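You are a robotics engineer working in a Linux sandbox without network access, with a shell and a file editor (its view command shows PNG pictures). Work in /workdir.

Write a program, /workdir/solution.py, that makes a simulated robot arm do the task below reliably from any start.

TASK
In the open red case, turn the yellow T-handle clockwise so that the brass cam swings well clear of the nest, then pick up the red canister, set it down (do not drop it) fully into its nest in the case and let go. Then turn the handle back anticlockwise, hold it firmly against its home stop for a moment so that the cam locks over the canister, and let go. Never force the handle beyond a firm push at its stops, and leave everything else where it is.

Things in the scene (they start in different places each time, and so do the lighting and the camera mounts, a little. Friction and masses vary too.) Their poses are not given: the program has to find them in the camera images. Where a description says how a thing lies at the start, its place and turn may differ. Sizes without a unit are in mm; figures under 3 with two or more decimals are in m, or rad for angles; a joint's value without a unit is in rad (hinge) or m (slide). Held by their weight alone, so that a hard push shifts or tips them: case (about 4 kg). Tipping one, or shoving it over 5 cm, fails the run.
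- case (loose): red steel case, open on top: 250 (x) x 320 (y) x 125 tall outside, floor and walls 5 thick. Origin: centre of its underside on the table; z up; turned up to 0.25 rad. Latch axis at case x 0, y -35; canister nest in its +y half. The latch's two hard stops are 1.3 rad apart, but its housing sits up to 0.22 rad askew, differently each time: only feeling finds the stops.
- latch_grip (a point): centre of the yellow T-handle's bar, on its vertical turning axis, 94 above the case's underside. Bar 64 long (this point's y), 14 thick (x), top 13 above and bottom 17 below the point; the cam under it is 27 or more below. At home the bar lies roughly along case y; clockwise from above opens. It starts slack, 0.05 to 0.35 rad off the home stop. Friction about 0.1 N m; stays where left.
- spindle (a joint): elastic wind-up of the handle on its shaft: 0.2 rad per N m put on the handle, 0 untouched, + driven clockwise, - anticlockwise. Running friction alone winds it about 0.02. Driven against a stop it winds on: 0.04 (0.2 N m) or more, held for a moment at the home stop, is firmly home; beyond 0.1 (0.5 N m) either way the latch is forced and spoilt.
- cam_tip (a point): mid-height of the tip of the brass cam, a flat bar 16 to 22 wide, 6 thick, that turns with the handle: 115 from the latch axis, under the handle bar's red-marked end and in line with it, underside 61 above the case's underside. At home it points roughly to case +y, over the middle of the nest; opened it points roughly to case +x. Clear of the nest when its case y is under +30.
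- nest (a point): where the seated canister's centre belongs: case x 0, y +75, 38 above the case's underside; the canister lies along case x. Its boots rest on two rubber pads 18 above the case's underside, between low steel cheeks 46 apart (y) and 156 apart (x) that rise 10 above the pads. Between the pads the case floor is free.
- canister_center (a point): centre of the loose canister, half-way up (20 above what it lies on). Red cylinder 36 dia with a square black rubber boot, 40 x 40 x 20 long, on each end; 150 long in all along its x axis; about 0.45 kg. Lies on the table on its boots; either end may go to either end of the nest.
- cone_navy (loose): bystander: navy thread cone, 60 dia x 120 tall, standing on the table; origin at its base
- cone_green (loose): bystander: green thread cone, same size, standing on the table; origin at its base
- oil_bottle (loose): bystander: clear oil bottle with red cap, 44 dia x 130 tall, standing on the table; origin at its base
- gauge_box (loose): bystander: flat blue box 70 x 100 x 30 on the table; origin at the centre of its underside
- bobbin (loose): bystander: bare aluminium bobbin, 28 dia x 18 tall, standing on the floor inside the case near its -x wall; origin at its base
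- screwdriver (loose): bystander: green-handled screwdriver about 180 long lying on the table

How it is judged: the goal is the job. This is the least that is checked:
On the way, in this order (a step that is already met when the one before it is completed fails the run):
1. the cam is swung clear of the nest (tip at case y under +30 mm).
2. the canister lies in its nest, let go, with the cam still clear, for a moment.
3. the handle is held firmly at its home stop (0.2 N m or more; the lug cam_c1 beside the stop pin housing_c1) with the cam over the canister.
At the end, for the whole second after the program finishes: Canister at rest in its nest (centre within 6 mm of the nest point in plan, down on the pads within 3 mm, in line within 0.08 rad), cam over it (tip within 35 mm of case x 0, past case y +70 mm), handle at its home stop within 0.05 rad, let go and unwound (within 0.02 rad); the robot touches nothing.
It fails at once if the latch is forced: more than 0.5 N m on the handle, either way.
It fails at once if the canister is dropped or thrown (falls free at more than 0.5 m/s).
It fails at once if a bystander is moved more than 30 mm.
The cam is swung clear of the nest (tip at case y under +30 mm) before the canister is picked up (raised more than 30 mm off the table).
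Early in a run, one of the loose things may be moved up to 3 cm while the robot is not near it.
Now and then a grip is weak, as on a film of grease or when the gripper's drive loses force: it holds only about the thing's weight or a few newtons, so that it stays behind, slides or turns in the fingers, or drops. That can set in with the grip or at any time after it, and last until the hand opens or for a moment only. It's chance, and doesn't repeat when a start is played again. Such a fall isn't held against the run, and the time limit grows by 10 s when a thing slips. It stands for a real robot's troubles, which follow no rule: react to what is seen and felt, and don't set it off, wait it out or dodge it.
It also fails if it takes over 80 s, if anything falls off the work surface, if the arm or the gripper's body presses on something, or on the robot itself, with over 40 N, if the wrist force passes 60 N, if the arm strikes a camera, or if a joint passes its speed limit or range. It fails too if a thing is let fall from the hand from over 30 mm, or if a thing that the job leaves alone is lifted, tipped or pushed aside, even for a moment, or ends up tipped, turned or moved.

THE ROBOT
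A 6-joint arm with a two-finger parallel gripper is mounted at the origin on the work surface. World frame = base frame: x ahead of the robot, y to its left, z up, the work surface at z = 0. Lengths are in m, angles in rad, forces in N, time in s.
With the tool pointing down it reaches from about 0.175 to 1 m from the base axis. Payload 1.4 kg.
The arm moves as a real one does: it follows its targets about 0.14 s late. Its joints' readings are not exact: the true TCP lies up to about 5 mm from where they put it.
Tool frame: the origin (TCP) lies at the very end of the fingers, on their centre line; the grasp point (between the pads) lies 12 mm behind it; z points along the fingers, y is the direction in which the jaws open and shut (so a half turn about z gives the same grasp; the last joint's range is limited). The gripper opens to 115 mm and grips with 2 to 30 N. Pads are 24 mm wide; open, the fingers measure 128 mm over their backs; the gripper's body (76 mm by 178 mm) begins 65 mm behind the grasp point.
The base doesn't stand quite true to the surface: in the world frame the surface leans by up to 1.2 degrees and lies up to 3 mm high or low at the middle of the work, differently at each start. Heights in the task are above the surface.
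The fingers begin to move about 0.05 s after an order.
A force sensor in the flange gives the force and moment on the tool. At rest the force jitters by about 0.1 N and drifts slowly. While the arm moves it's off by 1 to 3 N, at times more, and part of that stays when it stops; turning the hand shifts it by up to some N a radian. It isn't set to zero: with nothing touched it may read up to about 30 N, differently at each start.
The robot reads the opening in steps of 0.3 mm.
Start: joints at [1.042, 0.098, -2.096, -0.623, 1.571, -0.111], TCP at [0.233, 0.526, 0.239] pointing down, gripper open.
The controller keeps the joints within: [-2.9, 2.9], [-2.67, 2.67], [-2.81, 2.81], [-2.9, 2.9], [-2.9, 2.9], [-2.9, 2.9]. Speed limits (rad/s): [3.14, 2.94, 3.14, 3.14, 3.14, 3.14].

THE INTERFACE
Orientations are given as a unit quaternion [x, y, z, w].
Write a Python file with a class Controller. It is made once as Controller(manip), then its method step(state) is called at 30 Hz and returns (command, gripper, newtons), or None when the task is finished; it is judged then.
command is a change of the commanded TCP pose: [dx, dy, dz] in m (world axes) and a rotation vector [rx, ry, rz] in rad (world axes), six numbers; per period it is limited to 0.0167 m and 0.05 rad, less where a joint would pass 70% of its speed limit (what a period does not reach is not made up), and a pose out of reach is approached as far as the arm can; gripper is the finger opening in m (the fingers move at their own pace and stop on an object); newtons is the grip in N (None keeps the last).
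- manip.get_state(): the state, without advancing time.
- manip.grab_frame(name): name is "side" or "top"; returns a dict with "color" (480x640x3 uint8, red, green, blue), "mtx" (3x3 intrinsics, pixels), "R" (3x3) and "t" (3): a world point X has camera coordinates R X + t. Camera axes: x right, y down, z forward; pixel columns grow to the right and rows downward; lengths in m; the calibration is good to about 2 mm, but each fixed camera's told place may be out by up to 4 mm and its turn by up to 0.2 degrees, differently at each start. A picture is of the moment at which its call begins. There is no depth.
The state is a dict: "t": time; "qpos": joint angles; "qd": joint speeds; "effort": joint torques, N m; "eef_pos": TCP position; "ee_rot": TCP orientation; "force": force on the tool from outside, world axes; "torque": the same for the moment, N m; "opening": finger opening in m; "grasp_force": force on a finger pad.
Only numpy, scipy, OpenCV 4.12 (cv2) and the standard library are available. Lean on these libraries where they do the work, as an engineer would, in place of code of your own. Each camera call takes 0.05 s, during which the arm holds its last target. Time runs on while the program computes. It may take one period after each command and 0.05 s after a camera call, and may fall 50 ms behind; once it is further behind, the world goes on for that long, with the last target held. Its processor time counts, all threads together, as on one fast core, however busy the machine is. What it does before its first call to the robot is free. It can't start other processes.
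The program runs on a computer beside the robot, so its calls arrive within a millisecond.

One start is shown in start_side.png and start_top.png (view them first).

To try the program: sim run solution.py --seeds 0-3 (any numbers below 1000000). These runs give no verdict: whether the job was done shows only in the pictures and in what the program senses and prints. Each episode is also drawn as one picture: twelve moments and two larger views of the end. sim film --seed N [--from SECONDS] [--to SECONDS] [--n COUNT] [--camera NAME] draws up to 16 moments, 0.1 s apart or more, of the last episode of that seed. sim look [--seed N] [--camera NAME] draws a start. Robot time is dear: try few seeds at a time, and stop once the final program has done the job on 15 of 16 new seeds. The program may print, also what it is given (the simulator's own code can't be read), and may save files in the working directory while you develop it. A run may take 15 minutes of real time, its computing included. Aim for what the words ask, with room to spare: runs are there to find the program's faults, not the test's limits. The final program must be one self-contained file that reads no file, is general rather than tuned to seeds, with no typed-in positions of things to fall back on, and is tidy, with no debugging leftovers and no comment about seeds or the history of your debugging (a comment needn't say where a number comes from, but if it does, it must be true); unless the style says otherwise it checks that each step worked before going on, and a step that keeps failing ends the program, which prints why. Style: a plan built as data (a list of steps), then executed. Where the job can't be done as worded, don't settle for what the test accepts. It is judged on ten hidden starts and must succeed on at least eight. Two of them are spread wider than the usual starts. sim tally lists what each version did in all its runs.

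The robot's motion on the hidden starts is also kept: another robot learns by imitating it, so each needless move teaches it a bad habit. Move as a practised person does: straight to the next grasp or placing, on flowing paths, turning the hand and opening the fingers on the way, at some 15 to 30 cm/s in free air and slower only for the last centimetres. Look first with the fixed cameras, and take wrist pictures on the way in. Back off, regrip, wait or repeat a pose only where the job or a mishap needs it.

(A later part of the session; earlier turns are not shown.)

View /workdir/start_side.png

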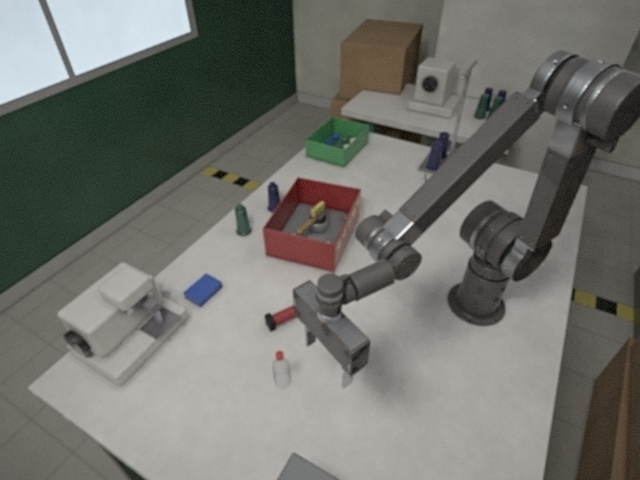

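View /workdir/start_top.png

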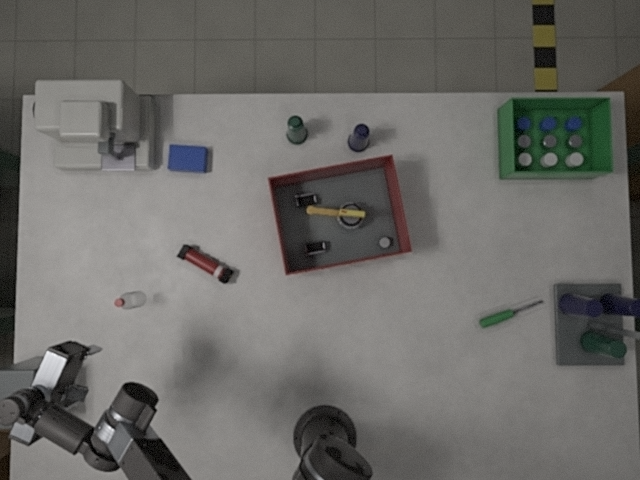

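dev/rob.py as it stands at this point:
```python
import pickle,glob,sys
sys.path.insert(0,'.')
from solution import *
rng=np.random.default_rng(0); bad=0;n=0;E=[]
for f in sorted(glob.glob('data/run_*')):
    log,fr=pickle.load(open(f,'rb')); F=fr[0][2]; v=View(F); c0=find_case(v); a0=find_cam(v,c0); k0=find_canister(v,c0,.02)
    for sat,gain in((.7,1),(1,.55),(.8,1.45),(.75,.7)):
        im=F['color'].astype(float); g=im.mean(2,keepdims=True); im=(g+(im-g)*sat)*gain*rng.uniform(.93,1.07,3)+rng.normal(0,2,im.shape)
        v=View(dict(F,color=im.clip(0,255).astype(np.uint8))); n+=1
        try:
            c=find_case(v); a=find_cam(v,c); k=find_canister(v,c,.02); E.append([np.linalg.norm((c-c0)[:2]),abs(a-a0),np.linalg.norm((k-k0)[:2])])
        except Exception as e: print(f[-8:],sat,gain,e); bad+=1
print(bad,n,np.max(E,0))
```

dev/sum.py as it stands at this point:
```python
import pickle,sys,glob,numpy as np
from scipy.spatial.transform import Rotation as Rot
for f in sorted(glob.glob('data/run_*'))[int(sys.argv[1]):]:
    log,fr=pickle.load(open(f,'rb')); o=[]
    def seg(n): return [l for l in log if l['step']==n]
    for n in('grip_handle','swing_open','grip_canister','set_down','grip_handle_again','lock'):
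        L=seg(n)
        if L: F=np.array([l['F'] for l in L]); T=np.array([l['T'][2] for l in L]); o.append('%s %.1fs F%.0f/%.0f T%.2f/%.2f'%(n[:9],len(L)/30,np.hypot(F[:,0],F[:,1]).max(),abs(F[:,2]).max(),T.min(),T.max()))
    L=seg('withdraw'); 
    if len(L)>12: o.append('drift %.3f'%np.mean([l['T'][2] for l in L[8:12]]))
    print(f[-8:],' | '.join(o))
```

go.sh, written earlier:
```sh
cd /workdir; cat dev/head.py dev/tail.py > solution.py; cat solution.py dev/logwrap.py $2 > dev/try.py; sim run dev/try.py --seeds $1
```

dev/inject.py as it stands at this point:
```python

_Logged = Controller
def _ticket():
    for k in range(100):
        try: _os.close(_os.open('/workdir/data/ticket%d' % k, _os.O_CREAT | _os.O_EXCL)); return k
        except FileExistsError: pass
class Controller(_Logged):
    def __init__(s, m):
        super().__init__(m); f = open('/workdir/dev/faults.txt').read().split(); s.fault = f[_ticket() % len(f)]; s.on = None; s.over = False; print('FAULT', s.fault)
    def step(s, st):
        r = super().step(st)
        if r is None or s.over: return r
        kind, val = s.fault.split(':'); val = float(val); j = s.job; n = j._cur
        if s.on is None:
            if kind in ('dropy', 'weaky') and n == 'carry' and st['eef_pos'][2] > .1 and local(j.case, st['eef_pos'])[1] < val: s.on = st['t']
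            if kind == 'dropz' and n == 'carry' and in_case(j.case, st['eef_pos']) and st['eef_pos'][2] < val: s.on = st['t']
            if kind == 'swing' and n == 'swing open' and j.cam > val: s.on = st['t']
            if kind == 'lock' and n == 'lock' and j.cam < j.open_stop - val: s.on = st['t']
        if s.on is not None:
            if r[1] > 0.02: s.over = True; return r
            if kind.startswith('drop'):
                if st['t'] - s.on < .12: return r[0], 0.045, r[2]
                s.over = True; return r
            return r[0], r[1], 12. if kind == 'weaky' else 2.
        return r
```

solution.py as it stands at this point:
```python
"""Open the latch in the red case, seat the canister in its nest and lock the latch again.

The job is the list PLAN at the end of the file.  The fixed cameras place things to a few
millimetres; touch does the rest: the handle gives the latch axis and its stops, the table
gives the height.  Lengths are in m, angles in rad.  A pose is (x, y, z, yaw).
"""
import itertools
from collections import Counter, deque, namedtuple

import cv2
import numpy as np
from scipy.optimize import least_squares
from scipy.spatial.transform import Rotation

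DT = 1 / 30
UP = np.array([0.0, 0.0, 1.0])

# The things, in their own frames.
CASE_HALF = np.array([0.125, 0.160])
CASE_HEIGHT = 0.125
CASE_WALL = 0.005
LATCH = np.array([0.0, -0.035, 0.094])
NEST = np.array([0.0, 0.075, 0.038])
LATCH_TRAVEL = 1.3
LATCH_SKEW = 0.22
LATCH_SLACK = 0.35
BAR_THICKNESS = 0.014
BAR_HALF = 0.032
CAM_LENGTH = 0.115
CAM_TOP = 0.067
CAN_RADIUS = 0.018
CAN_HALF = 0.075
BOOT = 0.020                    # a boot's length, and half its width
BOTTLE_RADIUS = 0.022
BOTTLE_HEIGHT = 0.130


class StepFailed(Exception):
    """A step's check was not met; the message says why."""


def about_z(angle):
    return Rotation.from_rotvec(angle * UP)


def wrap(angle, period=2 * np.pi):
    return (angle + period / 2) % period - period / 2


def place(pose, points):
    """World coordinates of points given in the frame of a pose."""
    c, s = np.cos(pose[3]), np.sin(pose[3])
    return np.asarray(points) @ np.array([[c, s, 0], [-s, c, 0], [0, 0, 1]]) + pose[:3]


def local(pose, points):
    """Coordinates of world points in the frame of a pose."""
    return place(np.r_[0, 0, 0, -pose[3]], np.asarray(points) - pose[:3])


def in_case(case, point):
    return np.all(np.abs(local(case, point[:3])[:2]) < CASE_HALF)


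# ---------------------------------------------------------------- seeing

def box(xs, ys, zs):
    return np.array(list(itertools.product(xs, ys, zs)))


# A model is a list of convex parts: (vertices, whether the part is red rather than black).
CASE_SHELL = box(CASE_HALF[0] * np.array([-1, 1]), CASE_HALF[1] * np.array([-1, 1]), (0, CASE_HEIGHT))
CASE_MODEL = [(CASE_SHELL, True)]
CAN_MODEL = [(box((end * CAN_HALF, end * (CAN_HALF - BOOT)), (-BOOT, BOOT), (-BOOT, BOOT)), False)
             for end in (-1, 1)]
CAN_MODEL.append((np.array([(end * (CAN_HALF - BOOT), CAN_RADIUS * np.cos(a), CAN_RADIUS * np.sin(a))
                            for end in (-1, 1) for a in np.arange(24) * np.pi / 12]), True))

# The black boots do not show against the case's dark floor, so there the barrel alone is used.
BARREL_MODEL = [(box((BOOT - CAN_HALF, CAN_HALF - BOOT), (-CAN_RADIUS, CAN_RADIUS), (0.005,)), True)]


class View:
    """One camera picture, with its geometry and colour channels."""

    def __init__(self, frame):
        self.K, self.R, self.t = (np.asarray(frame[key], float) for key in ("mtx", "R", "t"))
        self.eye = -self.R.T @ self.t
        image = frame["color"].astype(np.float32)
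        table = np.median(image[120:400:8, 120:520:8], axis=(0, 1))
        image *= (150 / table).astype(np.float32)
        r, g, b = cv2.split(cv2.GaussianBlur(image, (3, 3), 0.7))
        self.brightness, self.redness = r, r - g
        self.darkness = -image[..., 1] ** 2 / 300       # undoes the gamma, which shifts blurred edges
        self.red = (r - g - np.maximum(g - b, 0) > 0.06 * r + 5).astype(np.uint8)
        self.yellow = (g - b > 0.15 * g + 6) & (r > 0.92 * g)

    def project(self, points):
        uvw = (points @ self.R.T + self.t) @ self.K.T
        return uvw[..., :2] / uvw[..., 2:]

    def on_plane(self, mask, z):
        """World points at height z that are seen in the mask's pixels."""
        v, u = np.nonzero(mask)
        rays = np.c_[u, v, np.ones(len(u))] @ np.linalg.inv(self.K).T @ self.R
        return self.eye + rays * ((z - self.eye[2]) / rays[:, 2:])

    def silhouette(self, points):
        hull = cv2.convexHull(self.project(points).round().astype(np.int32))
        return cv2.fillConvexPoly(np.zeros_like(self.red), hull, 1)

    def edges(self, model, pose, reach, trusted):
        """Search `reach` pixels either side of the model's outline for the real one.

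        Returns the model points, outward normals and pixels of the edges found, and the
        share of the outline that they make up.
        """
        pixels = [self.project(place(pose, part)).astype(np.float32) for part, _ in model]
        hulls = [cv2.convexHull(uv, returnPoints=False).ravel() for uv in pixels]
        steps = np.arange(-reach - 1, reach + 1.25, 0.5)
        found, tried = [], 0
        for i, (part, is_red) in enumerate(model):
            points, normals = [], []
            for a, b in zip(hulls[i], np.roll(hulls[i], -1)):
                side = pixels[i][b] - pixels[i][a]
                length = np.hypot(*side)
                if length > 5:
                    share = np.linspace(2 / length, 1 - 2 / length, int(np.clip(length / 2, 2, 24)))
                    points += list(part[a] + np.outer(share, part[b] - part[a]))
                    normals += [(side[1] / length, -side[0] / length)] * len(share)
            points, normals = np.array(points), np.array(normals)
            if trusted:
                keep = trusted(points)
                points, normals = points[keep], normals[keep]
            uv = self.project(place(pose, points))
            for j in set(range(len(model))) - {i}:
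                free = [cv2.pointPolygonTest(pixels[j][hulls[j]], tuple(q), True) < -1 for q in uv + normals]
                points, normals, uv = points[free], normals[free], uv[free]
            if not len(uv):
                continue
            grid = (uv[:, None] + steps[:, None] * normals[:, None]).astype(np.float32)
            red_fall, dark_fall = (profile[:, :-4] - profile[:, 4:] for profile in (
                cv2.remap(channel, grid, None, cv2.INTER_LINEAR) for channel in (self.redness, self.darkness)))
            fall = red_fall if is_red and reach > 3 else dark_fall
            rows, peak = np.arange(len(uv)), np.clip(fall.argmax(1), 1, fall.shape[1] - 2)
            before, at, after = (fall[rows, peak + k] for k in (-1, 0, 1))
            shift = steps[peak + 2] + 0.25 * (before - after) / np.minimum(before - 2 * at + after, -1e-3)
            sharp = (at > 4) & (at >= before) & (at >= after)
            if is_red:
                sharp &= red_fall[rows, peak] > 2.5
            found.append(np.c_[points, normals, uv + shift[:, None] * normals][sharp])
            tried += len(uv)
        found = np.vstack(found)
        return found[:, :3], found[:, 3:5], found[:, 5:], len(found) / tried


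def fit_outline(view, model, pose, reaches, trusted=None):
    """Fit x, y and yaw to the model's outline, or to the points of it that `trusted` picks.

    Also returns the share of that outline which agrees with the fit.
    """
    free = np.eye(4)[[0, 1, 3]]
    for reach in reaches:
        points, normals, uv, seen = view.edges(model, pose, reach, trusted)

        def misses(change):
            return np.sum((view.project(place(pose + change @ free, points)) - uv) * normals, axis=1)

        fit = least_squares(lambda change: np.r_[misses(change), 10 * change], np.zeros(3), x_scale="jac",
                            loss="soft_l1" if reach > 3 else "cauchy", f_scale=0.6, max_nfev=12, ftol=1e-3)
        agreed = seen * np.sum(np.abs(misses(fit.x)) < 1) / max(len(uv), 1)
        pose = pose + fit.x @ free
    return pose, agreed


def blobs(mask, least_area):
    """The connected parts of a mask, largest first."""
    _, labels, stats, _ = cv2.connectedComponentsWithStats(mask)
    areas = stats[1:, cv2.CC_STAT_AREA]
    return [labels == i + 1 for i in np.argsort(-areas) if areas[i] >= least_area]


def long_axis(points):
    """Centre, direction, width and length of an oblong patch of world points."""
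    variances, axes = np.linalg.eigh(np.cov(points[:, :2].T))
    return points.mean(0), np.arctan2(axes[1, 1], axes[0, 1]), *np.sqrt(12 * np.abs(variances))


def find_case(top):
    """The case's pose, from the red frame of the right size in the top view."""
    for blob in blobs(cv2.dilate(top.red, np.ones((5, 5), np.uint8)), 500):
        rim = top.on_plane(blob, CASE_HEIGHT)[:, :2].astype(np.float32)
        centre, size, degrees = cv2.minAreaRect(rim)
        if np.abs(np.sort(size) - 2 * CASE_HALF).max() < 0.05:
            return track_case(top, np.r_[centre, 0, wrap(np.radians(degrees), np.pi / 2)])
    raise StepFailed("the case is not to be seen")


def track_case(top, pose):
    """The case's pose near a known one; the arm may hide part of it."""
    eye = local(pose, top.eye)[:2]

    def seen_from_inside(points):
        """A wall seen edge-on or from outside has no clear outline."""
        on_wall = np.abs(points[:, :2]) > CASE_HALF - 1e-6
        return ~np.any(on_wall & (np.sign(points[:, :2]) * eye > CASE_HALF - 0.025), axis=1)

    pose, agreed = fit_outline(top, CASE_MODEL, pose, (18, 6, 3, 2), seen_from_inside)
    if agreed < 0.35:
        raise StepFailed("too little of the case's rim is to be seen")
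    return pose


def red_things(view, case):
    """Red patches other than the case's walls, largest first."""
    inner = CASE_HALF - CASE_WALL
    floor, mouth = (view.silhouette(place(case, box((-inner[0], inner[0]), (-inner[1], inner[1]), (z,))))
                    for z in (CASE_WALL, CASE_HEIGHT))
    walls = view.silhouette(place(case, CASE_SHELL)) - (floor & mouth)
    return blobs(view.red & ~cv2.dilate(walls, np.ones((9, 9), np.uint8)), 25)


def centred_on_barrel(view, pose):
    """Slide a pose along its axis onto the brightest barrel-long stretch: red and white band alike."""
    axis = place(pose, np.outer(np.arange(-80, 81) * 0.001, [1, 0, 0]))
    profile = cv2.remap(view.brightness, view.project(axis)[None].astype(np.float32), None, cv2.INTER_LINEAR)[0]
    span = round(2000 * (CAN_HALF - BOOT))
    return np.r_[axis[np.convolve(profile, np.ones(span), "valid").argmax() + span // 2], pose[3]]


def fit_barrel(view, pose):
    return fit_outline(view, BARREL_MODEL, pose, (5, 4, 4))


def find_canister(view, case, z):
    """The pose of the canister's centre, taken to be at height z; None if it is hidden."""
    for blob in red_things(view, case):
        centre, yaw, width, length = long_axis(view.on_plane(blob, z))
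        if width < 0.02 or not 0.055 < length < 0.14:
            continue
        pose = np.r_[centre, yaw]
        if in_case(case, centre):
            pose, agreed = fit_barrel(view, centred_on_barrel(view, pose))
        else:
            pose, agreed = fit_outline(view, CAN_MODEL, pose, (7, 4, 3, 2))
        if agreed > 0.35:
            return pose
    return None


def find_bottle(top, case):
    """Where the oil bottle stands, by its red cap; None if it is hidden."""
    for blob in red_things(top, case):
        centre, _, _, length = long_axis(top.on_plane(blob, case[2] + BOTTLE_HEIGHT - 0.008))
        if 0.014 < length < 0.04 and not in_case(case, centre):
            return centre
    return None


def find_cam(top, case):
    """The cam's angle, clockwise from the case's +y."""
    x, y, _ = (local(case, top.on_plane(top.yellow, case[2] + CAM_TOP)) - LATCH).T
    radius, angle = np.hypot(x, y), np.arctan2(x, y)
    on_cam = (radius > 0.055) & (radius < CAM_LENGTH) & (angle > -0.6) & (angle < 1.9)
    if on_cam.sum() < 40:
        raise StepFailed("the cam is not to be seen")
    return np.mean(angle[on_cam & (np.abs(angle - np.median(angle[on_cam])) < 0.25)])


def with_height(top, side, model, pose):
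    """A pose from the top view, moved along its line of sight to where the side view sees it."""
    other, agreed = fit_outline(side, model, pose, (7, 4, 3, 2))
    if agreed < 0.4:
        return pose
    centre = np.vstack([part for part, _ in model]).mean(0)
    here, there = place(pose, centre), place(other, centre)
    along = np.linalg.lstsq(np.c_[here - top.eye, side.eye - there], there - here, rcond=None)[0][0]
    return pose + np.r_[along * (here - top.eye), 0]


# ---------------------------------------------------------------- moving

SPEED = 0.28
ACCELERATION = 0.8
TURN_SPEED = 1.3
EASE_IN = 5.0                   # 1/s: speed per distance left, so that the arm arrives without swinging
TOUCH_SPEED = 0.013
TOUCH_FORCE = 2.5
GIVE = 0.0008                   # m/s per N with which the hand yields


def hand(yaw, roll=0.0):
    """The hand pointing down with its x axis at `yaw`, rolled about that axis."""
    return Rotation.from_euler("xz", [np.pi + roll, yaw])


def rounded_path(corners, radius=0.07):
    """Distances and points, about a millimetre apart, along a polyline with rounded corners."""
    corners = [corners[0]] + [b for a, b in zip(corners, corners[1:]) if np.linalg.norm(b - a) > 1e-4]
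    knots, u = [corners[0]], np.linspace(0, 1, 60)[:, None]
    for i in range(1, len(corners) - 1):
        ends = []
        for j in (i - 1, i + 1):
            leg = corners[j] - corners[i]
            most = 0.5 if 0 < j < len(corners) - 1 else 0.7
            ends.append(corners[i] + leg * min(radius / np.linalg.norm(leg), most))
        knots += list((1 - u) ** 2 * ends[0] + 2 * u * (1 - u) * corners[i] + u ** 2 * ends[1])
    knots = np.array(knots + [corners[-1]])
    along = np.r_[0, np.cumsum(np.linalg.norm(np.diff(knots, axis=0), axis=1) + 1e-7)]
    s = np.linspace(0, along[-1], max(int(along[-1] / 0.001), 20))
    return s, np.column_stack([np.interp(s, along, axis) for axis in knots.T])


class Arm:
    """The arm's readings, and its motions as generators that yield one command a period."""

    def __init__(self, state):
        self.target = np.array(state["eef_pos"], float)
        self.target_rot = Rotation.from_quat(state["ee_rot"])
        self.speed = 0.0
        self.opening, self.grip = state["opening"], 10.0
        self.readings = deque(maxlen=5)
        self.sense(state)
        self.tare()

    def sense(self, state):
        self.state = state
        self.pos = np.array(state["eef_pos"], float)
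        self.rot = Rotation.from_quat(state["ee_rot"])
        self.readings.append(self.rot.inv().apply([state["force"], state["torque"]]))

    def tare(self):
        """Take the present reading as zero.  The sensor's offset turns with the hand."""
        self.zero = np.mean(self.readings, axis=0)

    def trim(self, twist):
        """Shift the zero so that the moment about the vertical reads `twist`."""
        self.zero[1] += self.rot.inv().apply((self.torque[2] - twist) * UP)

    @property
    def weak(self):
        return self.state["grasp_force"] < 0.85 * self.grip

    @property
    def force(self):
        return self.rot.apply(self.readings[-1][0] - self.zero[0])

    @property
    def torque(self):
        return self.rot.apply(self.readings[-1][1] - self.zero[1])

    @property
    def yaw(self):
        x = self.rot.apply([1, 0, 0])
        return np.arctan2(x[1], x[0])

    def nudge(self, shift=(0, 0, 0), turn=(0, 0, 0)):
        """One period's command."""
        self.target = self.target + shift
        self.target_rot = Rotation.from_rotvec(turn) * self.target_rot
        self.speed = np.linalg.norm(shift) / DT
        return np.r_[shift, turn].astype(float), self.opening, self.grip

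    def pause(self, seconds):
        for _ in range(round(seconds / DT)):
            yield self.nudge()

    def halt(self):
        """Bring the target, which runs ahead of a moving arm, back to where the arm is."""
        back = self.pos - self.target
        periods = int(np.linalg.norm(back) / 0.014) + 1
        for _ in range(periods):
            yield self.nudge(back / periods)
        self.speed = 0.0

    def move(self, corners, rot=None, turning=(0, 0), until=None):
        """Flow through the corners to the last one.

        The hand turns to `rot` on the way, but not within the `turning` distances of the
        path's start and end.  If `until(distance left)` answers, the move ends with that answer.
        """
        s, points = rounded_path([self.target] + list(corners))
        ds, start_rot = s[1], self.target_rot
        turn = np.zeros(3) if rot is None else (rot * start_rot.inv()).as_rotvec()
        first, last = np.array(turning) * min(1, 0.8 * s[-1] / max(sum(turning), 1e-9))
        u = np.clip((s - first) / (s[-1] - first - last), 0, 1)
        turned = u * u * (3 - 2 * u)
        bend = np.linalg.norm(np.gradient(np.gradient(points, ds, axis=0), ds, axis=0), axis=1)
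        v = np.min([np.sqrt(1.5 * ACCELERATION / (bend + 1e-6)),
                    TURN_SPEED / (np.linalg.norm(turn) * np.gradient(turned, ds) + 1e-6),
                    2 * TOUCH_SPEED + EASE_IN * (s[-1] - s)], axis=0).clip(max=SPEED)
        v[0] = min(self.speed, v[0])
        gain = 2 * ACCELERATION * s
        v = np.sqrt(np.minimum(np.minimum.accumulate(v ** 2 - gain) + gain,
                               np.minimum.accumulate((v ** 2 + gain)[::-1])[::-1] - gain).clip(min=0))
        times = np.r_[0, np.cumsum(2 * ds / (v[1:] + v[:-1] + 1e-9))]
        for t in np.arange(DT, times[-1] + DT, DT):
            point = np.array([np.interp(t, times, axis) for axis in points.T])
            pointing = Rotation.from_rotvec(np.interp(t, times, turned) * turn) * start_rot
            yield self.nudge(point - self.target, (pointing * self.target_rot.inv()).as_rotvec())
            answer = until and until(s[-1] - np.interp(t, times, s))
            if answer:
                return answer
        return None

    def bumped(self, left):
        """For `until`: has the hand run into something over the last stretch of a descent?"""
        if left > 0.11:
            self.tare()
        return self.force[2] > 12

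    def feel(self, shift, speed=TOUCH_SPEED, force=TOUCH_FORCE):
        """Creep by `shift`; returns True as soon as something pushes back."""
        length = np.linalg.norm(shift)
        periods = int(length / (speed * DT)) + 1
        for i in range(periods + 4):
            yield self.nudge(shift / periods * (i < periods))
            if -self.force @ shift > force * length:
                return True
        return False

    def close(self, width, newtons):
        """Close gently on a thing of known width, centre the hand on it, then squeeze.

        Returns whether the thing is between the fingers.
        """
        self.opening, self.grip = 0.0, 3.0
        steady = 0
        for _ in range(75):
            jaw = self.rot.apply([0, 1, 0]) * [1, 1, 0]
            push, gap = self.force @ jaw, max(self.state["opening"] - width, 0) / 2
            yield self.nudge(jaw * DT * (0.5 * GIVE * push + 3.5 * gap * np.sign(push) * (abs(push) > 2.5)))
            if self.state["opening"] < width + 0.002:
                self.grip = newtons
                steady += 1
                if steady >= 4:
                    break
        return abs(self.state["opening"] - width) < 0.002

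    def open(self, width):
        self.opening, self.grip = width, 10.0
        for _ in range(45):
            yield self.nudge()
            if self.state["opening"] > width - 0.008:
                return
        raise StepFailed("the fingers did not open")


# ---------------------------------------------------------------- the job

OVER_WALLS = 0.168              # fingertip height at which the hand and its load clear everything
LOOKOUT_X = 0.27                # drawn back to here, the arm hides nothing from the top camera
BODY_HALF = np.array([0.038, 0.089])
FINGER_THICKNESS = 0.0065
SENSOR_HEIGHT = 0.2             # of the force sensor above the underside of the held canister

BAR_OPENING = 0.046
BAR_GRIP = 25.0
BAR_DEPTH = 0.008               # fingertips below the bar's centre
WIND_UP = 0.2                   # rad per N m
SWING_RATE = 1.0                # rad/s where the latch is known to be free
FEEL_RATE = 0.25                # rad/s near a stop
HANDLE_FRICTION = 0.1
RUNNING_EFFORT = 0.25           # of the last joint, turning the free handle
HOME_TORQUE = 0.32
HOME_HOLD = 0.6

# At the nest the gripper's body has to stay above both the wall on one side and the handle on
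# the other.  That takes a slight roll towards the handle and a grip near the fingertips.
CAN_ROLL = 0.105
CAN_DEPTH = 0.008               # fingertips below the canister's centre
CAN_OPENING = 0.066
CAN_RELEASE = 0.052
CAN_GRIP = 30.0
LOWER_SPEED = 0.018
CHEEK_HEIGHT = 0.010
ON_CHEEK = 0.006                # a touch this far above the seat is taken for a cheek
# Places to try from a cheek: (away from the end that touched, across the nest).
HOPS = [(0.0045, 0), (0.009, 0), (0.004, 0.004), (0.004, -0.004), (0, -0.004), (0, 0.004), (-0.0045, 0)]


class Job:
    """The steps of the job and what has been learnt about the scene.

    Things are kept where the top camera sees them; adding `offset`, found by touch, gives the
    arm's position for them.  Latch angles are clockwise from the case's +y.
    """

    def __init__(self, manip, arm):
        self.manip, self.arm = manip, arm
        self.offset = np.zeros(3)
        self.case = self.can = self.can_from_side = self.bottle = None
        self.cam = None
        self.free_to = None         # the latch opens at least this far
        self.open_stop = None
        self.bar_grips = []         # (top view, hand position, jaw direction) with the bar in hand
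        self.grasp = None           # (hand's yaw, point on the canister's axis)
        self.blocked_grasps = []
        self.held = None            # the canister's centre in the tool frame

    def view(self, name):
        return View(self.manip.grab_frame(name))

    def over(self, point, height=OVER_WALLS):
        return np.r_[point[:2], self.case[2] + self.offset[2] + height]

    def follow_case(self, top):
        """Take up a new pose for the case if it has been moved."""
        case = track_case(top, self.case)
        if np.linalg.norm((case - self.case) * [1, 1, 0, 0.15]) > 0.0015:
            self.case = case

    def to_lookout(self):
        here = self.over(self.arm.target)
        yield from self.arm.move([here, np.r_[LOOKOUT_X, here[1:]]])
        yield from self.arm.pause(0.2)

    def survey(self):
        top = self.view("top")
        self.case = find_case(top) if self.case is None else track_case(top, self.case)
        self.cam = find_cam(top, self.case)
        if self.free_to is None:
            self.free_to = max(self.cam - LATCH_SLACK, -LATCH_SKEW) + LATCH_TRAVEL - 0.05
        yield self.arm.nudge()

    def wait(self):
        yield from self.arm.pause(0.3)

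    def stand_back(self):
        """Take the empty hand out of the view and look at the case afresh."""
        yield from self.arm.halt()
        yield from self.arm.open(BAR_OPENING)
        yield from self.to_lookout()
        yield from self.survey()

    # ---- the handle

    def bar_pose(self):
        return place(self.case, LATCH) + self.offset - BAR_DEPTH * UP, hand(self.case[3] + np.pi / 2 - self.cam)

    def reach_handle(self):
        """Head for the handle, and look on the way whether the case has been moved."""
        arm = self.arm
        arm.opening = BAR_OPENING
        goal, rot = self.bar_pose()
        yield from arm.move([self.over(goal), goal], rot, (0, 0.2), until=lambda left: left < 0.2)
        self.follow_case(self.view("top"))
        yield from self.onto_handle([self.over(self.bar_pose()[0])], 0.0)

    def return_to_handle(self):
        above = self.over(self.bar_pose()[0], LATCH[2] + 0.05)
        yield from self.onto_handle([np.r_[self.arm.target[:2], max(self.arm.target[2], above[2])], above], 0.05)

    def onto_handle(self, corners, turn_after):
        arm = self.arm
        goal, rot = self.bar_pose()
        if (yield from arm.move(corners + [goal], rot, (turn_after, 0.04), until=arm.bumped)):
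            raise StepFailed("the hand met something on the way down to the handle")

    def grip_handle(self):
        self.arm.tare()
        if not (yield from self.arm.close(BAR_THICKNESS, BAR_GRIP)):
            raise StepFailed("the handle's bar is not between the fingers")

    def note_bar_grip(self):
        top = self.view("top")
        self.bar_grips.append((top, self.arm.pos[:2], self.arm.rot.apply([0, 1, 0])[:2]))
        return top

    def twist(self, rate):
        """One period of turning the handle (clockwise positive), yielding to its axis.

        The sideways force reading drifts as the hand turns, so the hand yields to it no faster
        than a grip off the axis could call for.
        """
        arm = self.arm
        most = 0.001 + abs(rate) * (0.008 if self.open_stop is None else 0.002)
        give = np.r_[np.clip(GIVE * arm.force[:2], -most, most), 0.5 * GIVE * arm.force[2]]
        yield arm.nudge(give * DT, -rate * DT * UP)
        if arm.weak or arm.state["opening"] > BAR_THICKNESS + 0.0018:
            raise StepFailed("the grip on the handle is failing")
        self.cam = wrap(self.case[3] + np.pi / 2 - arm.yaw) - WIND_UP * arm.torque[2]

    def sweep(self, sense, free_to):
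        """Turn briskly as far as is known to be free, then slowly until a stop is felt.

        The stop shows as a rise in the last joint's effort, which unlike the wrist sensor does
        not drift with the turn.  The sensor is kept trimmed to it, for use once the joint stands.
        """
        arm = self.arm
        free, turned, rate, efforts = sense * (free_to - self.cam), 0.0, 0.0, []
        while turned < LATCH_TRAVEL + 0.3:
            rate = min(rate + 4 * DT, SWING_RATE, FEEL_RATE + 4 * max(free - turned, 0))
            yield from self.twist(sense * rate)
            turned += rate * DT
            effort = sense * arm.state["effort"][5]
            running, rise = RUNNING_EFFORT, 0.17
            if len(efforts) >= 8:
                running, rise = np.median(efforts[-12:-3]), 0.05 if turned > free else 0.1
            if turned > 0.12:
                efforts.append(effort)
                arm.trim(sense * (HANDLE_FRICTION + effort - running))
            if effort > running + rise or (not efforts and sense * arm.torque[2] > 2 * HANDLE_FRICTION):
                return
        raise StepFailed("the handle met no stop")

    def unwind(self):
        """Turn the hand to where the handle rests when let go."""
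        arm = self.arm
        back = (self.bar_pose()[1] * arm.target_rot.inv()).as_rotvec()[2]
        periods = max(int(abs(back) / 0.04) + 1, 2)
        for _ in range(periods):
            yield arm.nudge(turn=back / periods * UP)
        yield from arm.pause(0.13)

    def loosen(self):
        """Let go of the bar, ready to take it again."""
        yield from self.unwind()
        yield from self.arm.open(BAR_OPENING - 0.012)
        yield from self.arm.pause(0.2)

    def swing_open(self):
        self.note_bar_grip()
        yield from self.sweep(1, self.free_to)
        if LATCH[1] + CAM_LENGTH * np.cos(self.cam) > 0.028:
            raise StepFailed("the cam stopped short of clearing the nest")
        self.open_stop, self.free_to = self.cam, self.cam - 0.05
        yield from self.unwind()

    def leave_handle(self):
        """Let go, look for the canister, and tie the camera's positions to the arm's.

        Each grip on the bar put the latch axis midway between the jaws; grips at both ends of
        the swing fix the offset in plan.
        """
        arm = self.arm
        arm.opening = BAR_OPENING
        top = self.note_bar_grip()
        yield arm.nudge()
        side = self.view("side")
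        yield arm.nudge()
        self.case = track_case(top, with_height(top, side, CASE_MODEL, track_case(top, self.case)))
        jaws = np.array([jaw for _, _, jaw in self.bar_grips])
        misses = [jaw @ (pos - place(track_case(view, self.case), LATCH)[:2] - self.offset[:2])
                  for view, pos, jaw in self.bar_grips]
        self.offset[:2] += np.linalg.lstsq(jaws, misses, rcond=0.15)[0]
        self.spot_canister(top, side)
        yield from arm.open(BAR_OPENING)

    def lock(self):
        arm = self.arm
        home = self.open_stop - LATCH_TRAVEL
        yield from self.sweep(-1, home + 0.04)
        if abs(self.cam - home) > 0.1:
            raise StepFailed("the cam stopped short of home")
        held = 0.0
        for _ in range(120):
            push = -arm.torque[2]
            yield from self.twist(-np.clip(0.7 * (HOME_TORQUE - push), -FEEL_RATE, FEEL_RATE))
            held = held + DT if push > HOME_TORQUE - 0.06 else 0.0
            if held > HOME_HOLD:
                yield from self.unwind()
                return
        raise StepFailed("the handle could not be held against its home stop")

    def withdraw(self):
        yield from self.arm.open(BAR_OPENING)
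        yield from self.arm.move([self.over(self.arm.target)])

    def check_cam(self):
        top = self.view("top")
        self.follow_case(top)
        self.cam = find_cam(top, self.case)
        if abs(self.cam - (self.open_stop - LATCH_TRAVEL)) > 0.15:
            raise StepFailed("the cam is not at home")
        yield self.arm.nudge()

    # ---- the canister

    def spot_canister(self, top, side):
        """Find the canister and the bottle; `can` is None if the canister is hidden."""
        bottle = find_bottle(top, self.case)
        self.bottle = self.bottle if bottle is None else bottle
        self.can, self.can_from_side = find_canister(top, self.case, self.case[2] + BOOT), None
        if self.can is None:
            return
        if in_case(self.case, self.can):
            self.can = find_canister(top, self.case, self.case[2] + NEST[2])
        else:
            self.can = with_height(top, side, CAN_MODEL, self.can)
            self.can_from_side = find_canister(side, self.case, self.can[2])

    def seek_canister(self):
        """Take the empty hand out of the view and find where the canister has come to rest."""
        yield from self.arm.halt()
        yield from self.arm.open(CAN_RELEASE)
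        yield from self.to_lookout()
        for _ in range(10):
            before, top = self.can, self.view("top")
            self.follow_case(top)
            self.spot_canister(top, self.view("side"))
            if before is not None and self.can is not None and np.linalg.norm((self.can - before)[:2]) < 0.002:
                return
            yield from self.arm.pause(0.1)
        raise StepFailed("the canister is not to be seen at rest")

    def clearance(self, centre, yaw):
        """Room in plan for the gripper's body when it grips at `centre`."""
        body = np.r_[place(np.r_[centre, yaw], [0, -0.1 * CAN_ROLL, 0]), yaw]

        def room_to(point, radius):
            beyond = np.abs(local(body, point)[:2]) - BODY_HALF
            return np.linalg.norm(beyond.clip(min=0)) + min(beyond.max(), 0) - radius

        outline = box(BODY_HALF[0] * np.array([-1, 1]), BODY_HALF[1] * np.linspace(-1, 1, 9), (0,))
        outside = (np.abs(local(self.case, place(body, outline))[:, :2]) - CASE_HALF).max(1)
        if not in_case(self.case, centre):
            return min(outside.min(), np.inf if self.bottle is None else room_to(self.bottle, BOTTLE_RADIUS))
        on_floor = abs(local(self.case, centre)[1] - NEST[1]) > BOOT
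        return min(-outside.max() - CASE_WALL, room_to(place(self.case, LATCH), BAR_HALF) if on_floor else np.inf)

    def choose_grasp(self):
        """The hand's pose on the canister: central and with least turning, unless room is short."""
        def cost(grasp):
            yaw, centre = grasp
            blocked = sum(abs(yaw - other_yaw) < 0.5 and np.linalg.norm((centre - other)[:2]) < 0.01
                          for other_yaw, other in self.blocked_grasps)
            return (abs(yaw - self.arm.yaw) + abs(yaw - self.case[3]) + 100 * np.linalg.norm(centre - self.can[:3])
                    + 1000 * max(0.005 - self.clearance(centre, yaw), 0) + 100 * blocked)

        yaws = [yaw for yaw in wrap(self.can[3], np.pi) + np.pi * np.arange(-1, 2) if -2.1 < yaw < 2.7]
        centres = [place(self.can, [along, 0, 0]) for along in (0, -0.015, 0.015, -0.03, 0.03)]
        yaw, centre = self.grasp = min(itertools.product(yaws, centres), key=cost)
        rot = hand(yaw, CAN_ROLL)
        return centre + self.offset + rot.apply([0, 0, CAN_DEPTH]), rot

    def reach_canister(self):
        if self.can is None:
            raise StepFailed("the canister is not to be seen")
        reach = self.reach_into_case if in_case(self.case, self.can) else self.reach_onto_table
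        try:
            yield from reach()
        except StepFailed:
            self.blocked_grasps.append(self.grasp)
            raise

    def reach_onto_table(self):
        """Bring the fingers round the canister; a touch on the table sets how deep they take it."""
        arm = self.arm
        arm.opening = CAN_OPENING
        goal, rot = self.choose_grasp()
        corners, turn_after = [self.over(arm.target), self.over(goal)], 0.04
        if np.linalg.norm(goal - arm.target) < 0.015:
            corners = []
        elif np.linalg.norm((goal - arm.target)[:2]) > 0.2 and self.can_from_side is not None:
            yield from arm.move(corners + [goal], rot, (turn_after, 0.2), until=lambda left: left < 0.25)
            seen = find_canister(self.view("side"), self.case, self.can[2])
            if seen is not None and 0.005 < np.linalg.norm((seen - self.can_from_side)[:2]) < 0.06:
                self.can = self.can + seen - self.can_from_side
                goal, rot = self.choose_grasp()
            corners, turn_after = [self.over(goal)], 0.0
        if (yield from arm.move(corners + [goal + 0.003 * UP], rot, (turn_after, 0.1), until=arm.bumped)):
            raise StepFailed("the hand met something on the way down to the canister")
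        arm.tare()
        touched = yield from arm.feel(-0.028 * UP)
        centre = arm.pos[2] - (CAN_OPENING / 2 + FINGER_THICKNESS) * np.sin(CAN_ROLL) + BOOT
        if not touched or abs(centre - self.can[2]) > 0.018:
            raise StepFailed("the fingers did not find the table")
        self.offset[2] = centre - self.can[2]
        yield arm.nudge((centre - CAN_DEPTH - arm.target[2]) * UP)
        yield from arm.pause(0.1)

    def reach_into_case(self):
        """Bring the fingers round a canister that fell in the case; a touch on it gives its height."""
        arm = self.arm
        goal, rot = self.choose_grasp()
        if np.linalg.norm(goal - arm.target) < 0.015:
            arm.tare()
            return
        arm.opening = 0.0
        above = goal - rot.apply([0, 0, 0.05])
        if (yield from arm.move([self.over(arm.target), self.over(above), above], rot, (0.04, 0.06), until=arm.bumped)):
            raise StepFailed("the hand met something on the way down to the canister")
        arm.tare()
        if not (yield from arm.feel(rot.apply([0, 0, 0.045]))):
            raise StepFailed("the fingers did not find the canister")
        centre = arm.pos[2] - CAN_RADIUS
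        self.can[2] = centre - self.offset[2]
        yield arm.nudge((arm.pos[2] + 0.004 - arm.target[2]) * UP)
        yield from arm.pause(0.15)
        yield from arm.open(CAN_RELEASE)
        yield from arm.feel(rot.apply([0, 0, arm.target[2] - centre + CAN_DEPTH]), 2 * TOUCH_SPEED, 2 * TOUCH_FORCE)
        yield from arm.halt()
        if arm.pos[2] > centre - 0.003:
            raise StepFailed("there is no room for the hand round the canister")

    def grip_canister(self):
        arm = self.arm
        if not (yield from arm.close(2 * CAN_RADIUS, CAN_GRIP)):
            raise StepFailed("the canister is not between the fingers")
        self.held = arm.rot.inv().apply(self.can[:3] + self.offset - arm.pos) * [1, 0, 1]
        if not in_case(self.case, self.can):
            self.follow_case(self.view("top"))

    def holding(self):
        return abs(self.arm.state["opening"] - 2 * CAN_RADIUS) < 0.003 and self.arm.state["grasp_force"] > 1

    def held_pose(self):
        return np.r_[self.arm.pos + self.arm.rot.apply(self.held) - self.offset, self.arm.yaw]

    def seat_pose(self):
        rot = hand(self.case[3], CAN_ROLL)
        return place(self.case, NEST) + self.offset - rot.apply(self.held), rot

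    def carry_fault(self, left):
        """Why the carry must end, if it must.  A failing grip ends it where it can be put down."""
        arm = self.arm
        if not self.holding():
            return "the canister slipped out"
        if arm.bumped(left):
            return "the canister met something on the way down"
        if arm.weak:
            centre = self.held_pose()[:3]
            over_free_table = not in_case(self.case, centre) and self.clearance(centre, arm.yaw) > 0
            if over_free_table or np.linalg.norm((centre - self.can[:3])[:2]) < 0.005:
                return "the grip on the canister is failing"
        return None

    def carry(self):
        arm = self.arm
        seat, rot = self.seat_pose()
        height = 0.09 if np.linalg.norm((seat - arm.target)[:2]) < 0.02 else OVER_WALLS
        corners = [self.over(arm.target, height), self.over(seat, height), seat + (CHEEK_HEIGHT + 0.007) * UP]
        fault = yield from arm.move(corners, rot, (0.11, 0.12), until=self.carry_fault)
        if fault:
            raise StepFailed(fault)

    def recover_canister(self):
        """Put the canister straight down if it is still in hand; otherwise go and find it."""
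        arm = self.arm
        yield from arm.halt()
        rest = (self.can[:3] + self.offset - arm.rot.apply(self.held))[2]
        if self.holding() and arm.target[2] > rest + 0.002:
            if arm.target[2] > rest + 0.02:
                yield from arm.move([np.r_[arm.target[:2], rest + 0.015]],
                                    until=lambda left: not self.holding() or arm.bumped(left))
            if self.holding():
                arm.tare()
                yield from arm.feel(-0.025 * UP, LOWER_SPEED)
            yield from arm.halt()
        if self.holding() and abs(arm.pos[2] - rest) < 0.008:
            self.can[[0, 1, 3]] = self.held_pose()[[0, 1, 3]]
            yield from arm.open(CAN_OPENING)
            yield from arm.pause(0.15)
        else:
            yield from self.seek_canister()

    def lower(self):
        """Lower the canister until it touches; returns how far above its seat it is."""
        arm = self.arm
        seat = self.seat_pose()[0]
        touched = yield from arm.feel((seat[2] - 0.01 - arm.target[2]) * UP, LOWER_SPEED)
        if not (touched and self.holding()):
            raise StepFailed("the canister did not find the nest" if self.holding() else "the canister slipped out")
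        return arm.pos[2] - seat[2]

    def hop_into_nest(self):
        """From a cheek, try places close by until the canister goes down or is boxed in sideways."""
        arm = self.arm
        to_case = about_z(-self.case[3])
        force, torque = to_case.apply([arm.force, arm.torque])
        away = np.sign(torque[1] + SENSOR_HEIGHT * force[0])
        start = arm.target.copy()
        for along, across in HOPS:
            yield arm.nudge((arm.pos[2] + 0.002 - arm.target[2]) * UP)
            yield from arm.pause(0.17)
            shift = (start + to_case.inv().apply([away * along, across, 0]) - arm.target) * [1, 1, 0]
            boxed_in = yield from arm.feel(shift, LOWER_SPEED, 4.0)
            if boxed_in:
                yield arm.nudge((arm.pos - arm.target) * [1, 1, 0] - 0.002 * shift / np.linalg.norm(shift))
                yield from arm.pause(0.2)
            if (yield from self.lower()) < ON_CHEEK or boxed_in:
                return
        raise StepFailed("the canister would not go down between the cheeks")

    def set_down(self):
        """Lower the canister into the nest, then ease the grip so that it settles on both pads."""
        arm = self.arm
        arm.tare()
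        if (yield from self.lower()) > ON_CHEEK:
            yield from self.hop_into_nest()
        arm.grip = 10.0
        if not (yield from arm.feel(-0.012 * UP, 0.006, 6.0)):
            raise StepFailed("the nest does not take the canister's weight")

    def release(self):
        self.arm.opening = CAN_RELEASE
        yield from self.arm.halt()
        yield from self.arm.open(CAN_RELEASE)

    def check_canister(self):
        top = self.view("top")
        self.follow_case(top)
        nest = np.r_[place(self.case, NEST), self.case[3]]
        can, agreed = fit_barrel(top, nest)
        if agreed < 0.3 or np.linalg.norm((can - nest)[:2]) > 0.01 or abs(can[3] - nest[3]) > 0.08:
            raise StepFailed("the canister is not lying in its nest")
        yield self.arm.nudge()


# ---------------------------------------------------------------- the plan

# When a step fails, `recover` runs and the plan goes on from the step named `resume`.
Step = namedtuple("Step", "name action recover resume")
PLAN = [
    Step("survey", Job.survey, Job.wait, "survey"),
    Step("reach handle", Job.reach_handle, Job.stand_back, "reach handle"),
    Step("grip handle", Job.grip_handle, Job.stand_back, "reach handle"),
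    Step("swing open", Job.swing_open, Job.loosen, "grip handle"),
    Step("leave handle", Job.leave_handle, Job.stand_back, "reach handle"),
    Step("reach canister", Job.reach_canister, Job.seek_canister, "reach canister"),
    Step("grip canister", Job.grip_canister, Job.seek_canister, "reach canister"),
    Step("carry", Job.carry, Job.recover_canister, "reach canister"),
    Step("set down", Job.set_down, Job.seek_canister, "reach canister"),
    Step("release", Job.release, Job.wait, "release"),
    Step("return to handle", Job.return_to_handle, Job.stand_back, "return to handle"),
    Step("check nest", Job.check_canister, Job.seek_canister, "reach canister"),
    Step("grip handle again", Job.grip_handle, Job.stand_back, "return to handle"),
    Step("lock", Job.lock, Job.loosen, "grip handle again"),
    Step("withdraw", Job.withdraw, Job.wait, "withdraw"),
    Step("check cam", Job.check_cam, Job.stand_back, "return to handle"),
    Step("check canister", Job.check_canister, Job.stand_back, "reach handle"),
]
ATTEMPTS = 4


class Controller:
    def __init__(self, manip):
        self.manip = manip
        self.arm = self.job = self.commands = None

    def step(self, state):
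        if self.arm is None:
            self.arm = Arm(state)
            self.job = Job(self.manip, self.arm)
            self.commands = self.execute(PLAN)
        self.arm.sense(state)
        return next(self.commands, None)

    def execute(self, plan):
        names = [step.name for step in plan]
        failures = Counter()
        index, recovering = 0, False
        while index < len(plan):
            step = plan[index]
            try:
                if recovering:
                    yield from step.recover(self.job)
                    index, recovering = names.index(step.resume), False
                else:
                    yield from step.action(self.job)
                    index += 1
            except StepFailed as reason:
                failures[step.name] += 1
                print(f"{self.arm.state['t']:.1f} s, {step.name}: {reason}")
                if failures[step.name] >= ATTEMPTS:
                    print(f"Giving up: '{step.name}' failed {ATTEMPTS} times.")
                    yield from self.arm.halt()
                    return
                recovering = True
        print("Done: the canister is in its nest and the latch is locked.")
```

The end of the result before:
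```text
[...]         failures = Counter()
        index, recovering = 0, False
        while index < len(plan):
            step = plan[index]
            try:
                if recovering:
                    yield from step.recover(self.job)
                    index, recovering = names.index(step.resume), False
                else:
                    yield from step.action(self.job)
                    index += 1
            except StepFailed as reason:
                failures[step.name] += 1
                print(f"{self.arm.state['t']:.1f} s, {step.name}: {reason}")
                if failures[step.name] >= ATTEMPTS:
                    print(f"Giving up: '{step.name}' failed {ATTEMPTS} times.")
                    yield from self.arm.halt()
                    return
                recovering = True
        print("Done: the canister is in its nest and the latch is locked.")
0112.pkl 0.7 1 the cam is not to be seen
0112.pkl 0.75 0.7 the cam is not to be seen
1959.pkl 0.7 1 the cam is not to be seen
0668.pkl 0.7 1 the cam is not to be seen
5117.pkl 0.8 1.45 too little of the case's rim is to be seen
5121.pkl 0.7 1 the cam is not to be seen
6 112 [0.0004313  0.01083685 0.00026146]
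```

```bash
cd /workdir; sed -i 's/g - b > 0.15 \* g + 6/g - b > 0.09 * g + 5/; s/# undoes the gamma, which shifts blurred edges/# squared: gamma would shift blurred edges/' dev/head.py
python3 - <<'E'
s=open('dev/head.py').read()
s=s.replace('''        Returns the model points, outward normals and pixels of the edges found, and the
        share''','''        A wide search of a red part goes by colour; a narrow one by brightness, which is sharper.
        Returns the model points, outward normals and pixels of the edges found, and the
        share''')
s=s.replace('''def about_z(angle):
    return Rotation.from_rotvec(angle * UP)


''','')
open('dev/head.py','w').write(s)
s=open('dev/tail.py').read()
s=s.replace("about_z(-self.case[3])","Rotation.from_rotvec(-self.case[3] * UP)")
open('dev/tail.py','w').write(s)
s=open('dev/inject.py').read()
s=s.replace("        if s.on is None:\n",'''        if kind in ('offy', 'offz') and n == 'grip canister' and not hasattr(s, 'h'):
            s.h = 1; f = j.seat_pose; d = np.array([0, val, 0] if kind == 'offy' else [0, 0, val]); j.seat_pose = lambda: (f()[0] + d, f()[1])
        if kind == 'moved' and n == 'survey': j.case = j.case + [val, -val, 0, 0]
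        if s.on is None:
''')
open('dev/inject.py','w').write(s)
E
cat dev/head.py dev/tail.py > solution.py; python3 dev/rob.py; rm -f data/ticket*; echo "dropy:0.13" > dev/faults.txt; bash dev/go.sh 11 dev/inject.py | grep -v drawn;  rm -f data/ticket*; echo "offy:-0.0055 offz:-0.007 moved:0.021 dropy:0.22" > dev/faults.txt; bash dev/go.sh 17-20 dev/inject.py | grep -v drawn; python3 dev/sum.py -5
```

```text
5117.pkl 0.8 1.45 too little of the case's rim is to be seen
1 112 [0.0004313  0.00806554 0.00026146]
seed 11: ran (47.43 s, 0.05 s of it while the program computed)
  peaks (forces smoothed over 0.04 s; joint_speed as a share of its limit): {'wrist_N': 35.35, 'joint_speed': 0.4}
  printed:
    FAULT dropy:0.13
    14.7 s, carry: the canister slipped out
    22.8 s, reach canister: there is no room for the hand round the canister
    30.6 s, reach canister: there is no room for the hand round the canister
    38.4 s, reach canister: there is no room for the hand round the canister
    46.1 s, reach canister: there is no room for the hand round the canister
    Giving up: 'reach canister' failed 4 times.
    /workdir/data/run_1799214379_12853.pkl t=46.1
1 run
seed 17: ran (26.9 s, 0.23 s of it while the program computed)
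  peaks (forces smoothed over 0.04 s; joint_speed as a share of its limit): {'wrist_N': 22.75, 'joint_speed': 0.32}
  printed:
    FAULT offy:-0.0055
      high 12.1 held [-0.5  0.  -6.7] off [ 3.5 -8.5 -9.2]
      high 11.9 held [-0.5  0.  -6.7] off [ 3.5 -8.5 -9.2]
      high 12.2 held [-0.5  0.  -6.7] off [ 3.5 -8.5 -9.2]
      high 2.3 held [-0.5  0.  -6.7] off [ 3.5 -8.5 -9.2]
      nest [ 7.3 -0.4] yaw 0.001 agreed 0.92 red 0.88 cam 1.473 home 0.173
      nest [ 7.2 -0.4] yaw 0.001 agreed 0.85 red 0.77 cam 0.175 home 0.173
    Done: the canister is in its nest and the latch is locked.
    /workdir/data/run_1799214410_14550.pkl t=25.6
seed 18: stopped at 17.20 s: the force at the wrist passed 60 N (17.2 s, 0.06 s of it while the program computed)
  peaks (forces smoothed over 0.04 s; joint_speed as a share of its limit): {'wrist_N': 64.83, 'joint_speed': 0.41}
  printed:
    FAULT dropy:0.22
    13.7 s, carry: the canister slipped out
seed 19: ran (25.24 s, 0.21 s of it while the program computed)
  peaks (forces smoothed over 0.04 s; joint_speed as a share of its limit): {'wrist_N': 20.66, 'joint_speed': 0.32}
  printed:
    FAULT offz:-0.007
      high 6.4 held [-0.4  0.  -6. ] off [-4.1 -7.8 -4.7]
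      high 6.2 held [-0.4  0.  -6. ] off [-4.1 -7.8 -4.7]
      high 6.3 held [-0.4  0.  -6. ] off [-4.1 -7.8 -4.7]
      nest [ 0.6 -0.1] yaw -0.011 agreed 0.88 red 0.87 cam 1.379 home 0.079
      nest [-0.  -0.7] yaw -0.008 agreed 0.83 red 0.75 cam 0.064 home 0.079
    Done: the canister is in its nest and the latch is locked.
    /workdir/data/run_1799214410_14553.pkl t=23.9
seed 20: ran (22.44 s, 0.21 s of it while the program computed)
  peaks (forces smoothed over 0.04 s; joint_speed as a share of its limit): {'wrist_N': 16.42, 'joint_speed': 0.46}
  printed:
    FAULT moved:0.021
      high -0.5 held [-0.9 -0.  -6. ] off [-2.5  0.8 -1.2]
      nest [-0.1  0.7] yaw 0.009 agreed 0.81 red 0.93 cam 1.119 home -0.181
      nest [-0.7  0.1] yaw 0.006 agreed 0.90 red 0.88 cam -0.185 home -0.181
    Done: the canister is in its nest and the latch is locked.
    /workdir/data/run_1799214410_14558.pkl t=21.1
4 run
2853.pkl grip_hand 0.4s F1/1 T-0.05/0.01 | swing_ope 2.2s F6/8 T-0.06/0.22 | grip_cani 0.4s F2/2 T-0.03/0.01
4550.pkl grip_hand 0.6s F8/5 T-0.04/0.02 | swing_ope 2.7s F8/7 T-0.07/0.23 | grip_cani 0.4s F6/4 T-0.15/0.00 | set_down 3.8s F12/22 T-0.05/0.18 | grip_hand 0.4s F7/3 T-0.00/0.03 | lock 2.8s F6/5 T-0.35/0.02 | drift -0.024
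4551.pkl grip_hand 0.7s F8/10 T-0.08/0.00 | swing_ope 2.6s F9/7 T-0.05/0.21 | grip_cani 0.4s F6/1 T-0.07/0.02
4553.pkl grip_hand 0.4s F8/6 T-0.11/0.00 | swing_ope 2.4s F12/7 T-0.10/0.21 | grip_cani 0.4s F4/6 T-0.15/0.00 | set_down 2.7s F14/24 T-0.21/0.24 | grip_hand 0.4s F7/4 T-0.01/0.01 | lock 2.8s F4/7 T-0.34/-0.01 | drift -0.043
4558.pkl grip_hand 0.7s F8/6 T-0.04/0.01 | swing_ope 2.2s F6/8 T-0.05/0.20 | grip_cani 0.4s F1/1 T-0.04/0.00 | set_down 1.2s F2/4 T-0.01/0.04 | grip_hand 0.4s F3/4 T-0.06/0.00 | lock 2.8s F5/8 T-0.35/-0.02 | drift -0.005
```

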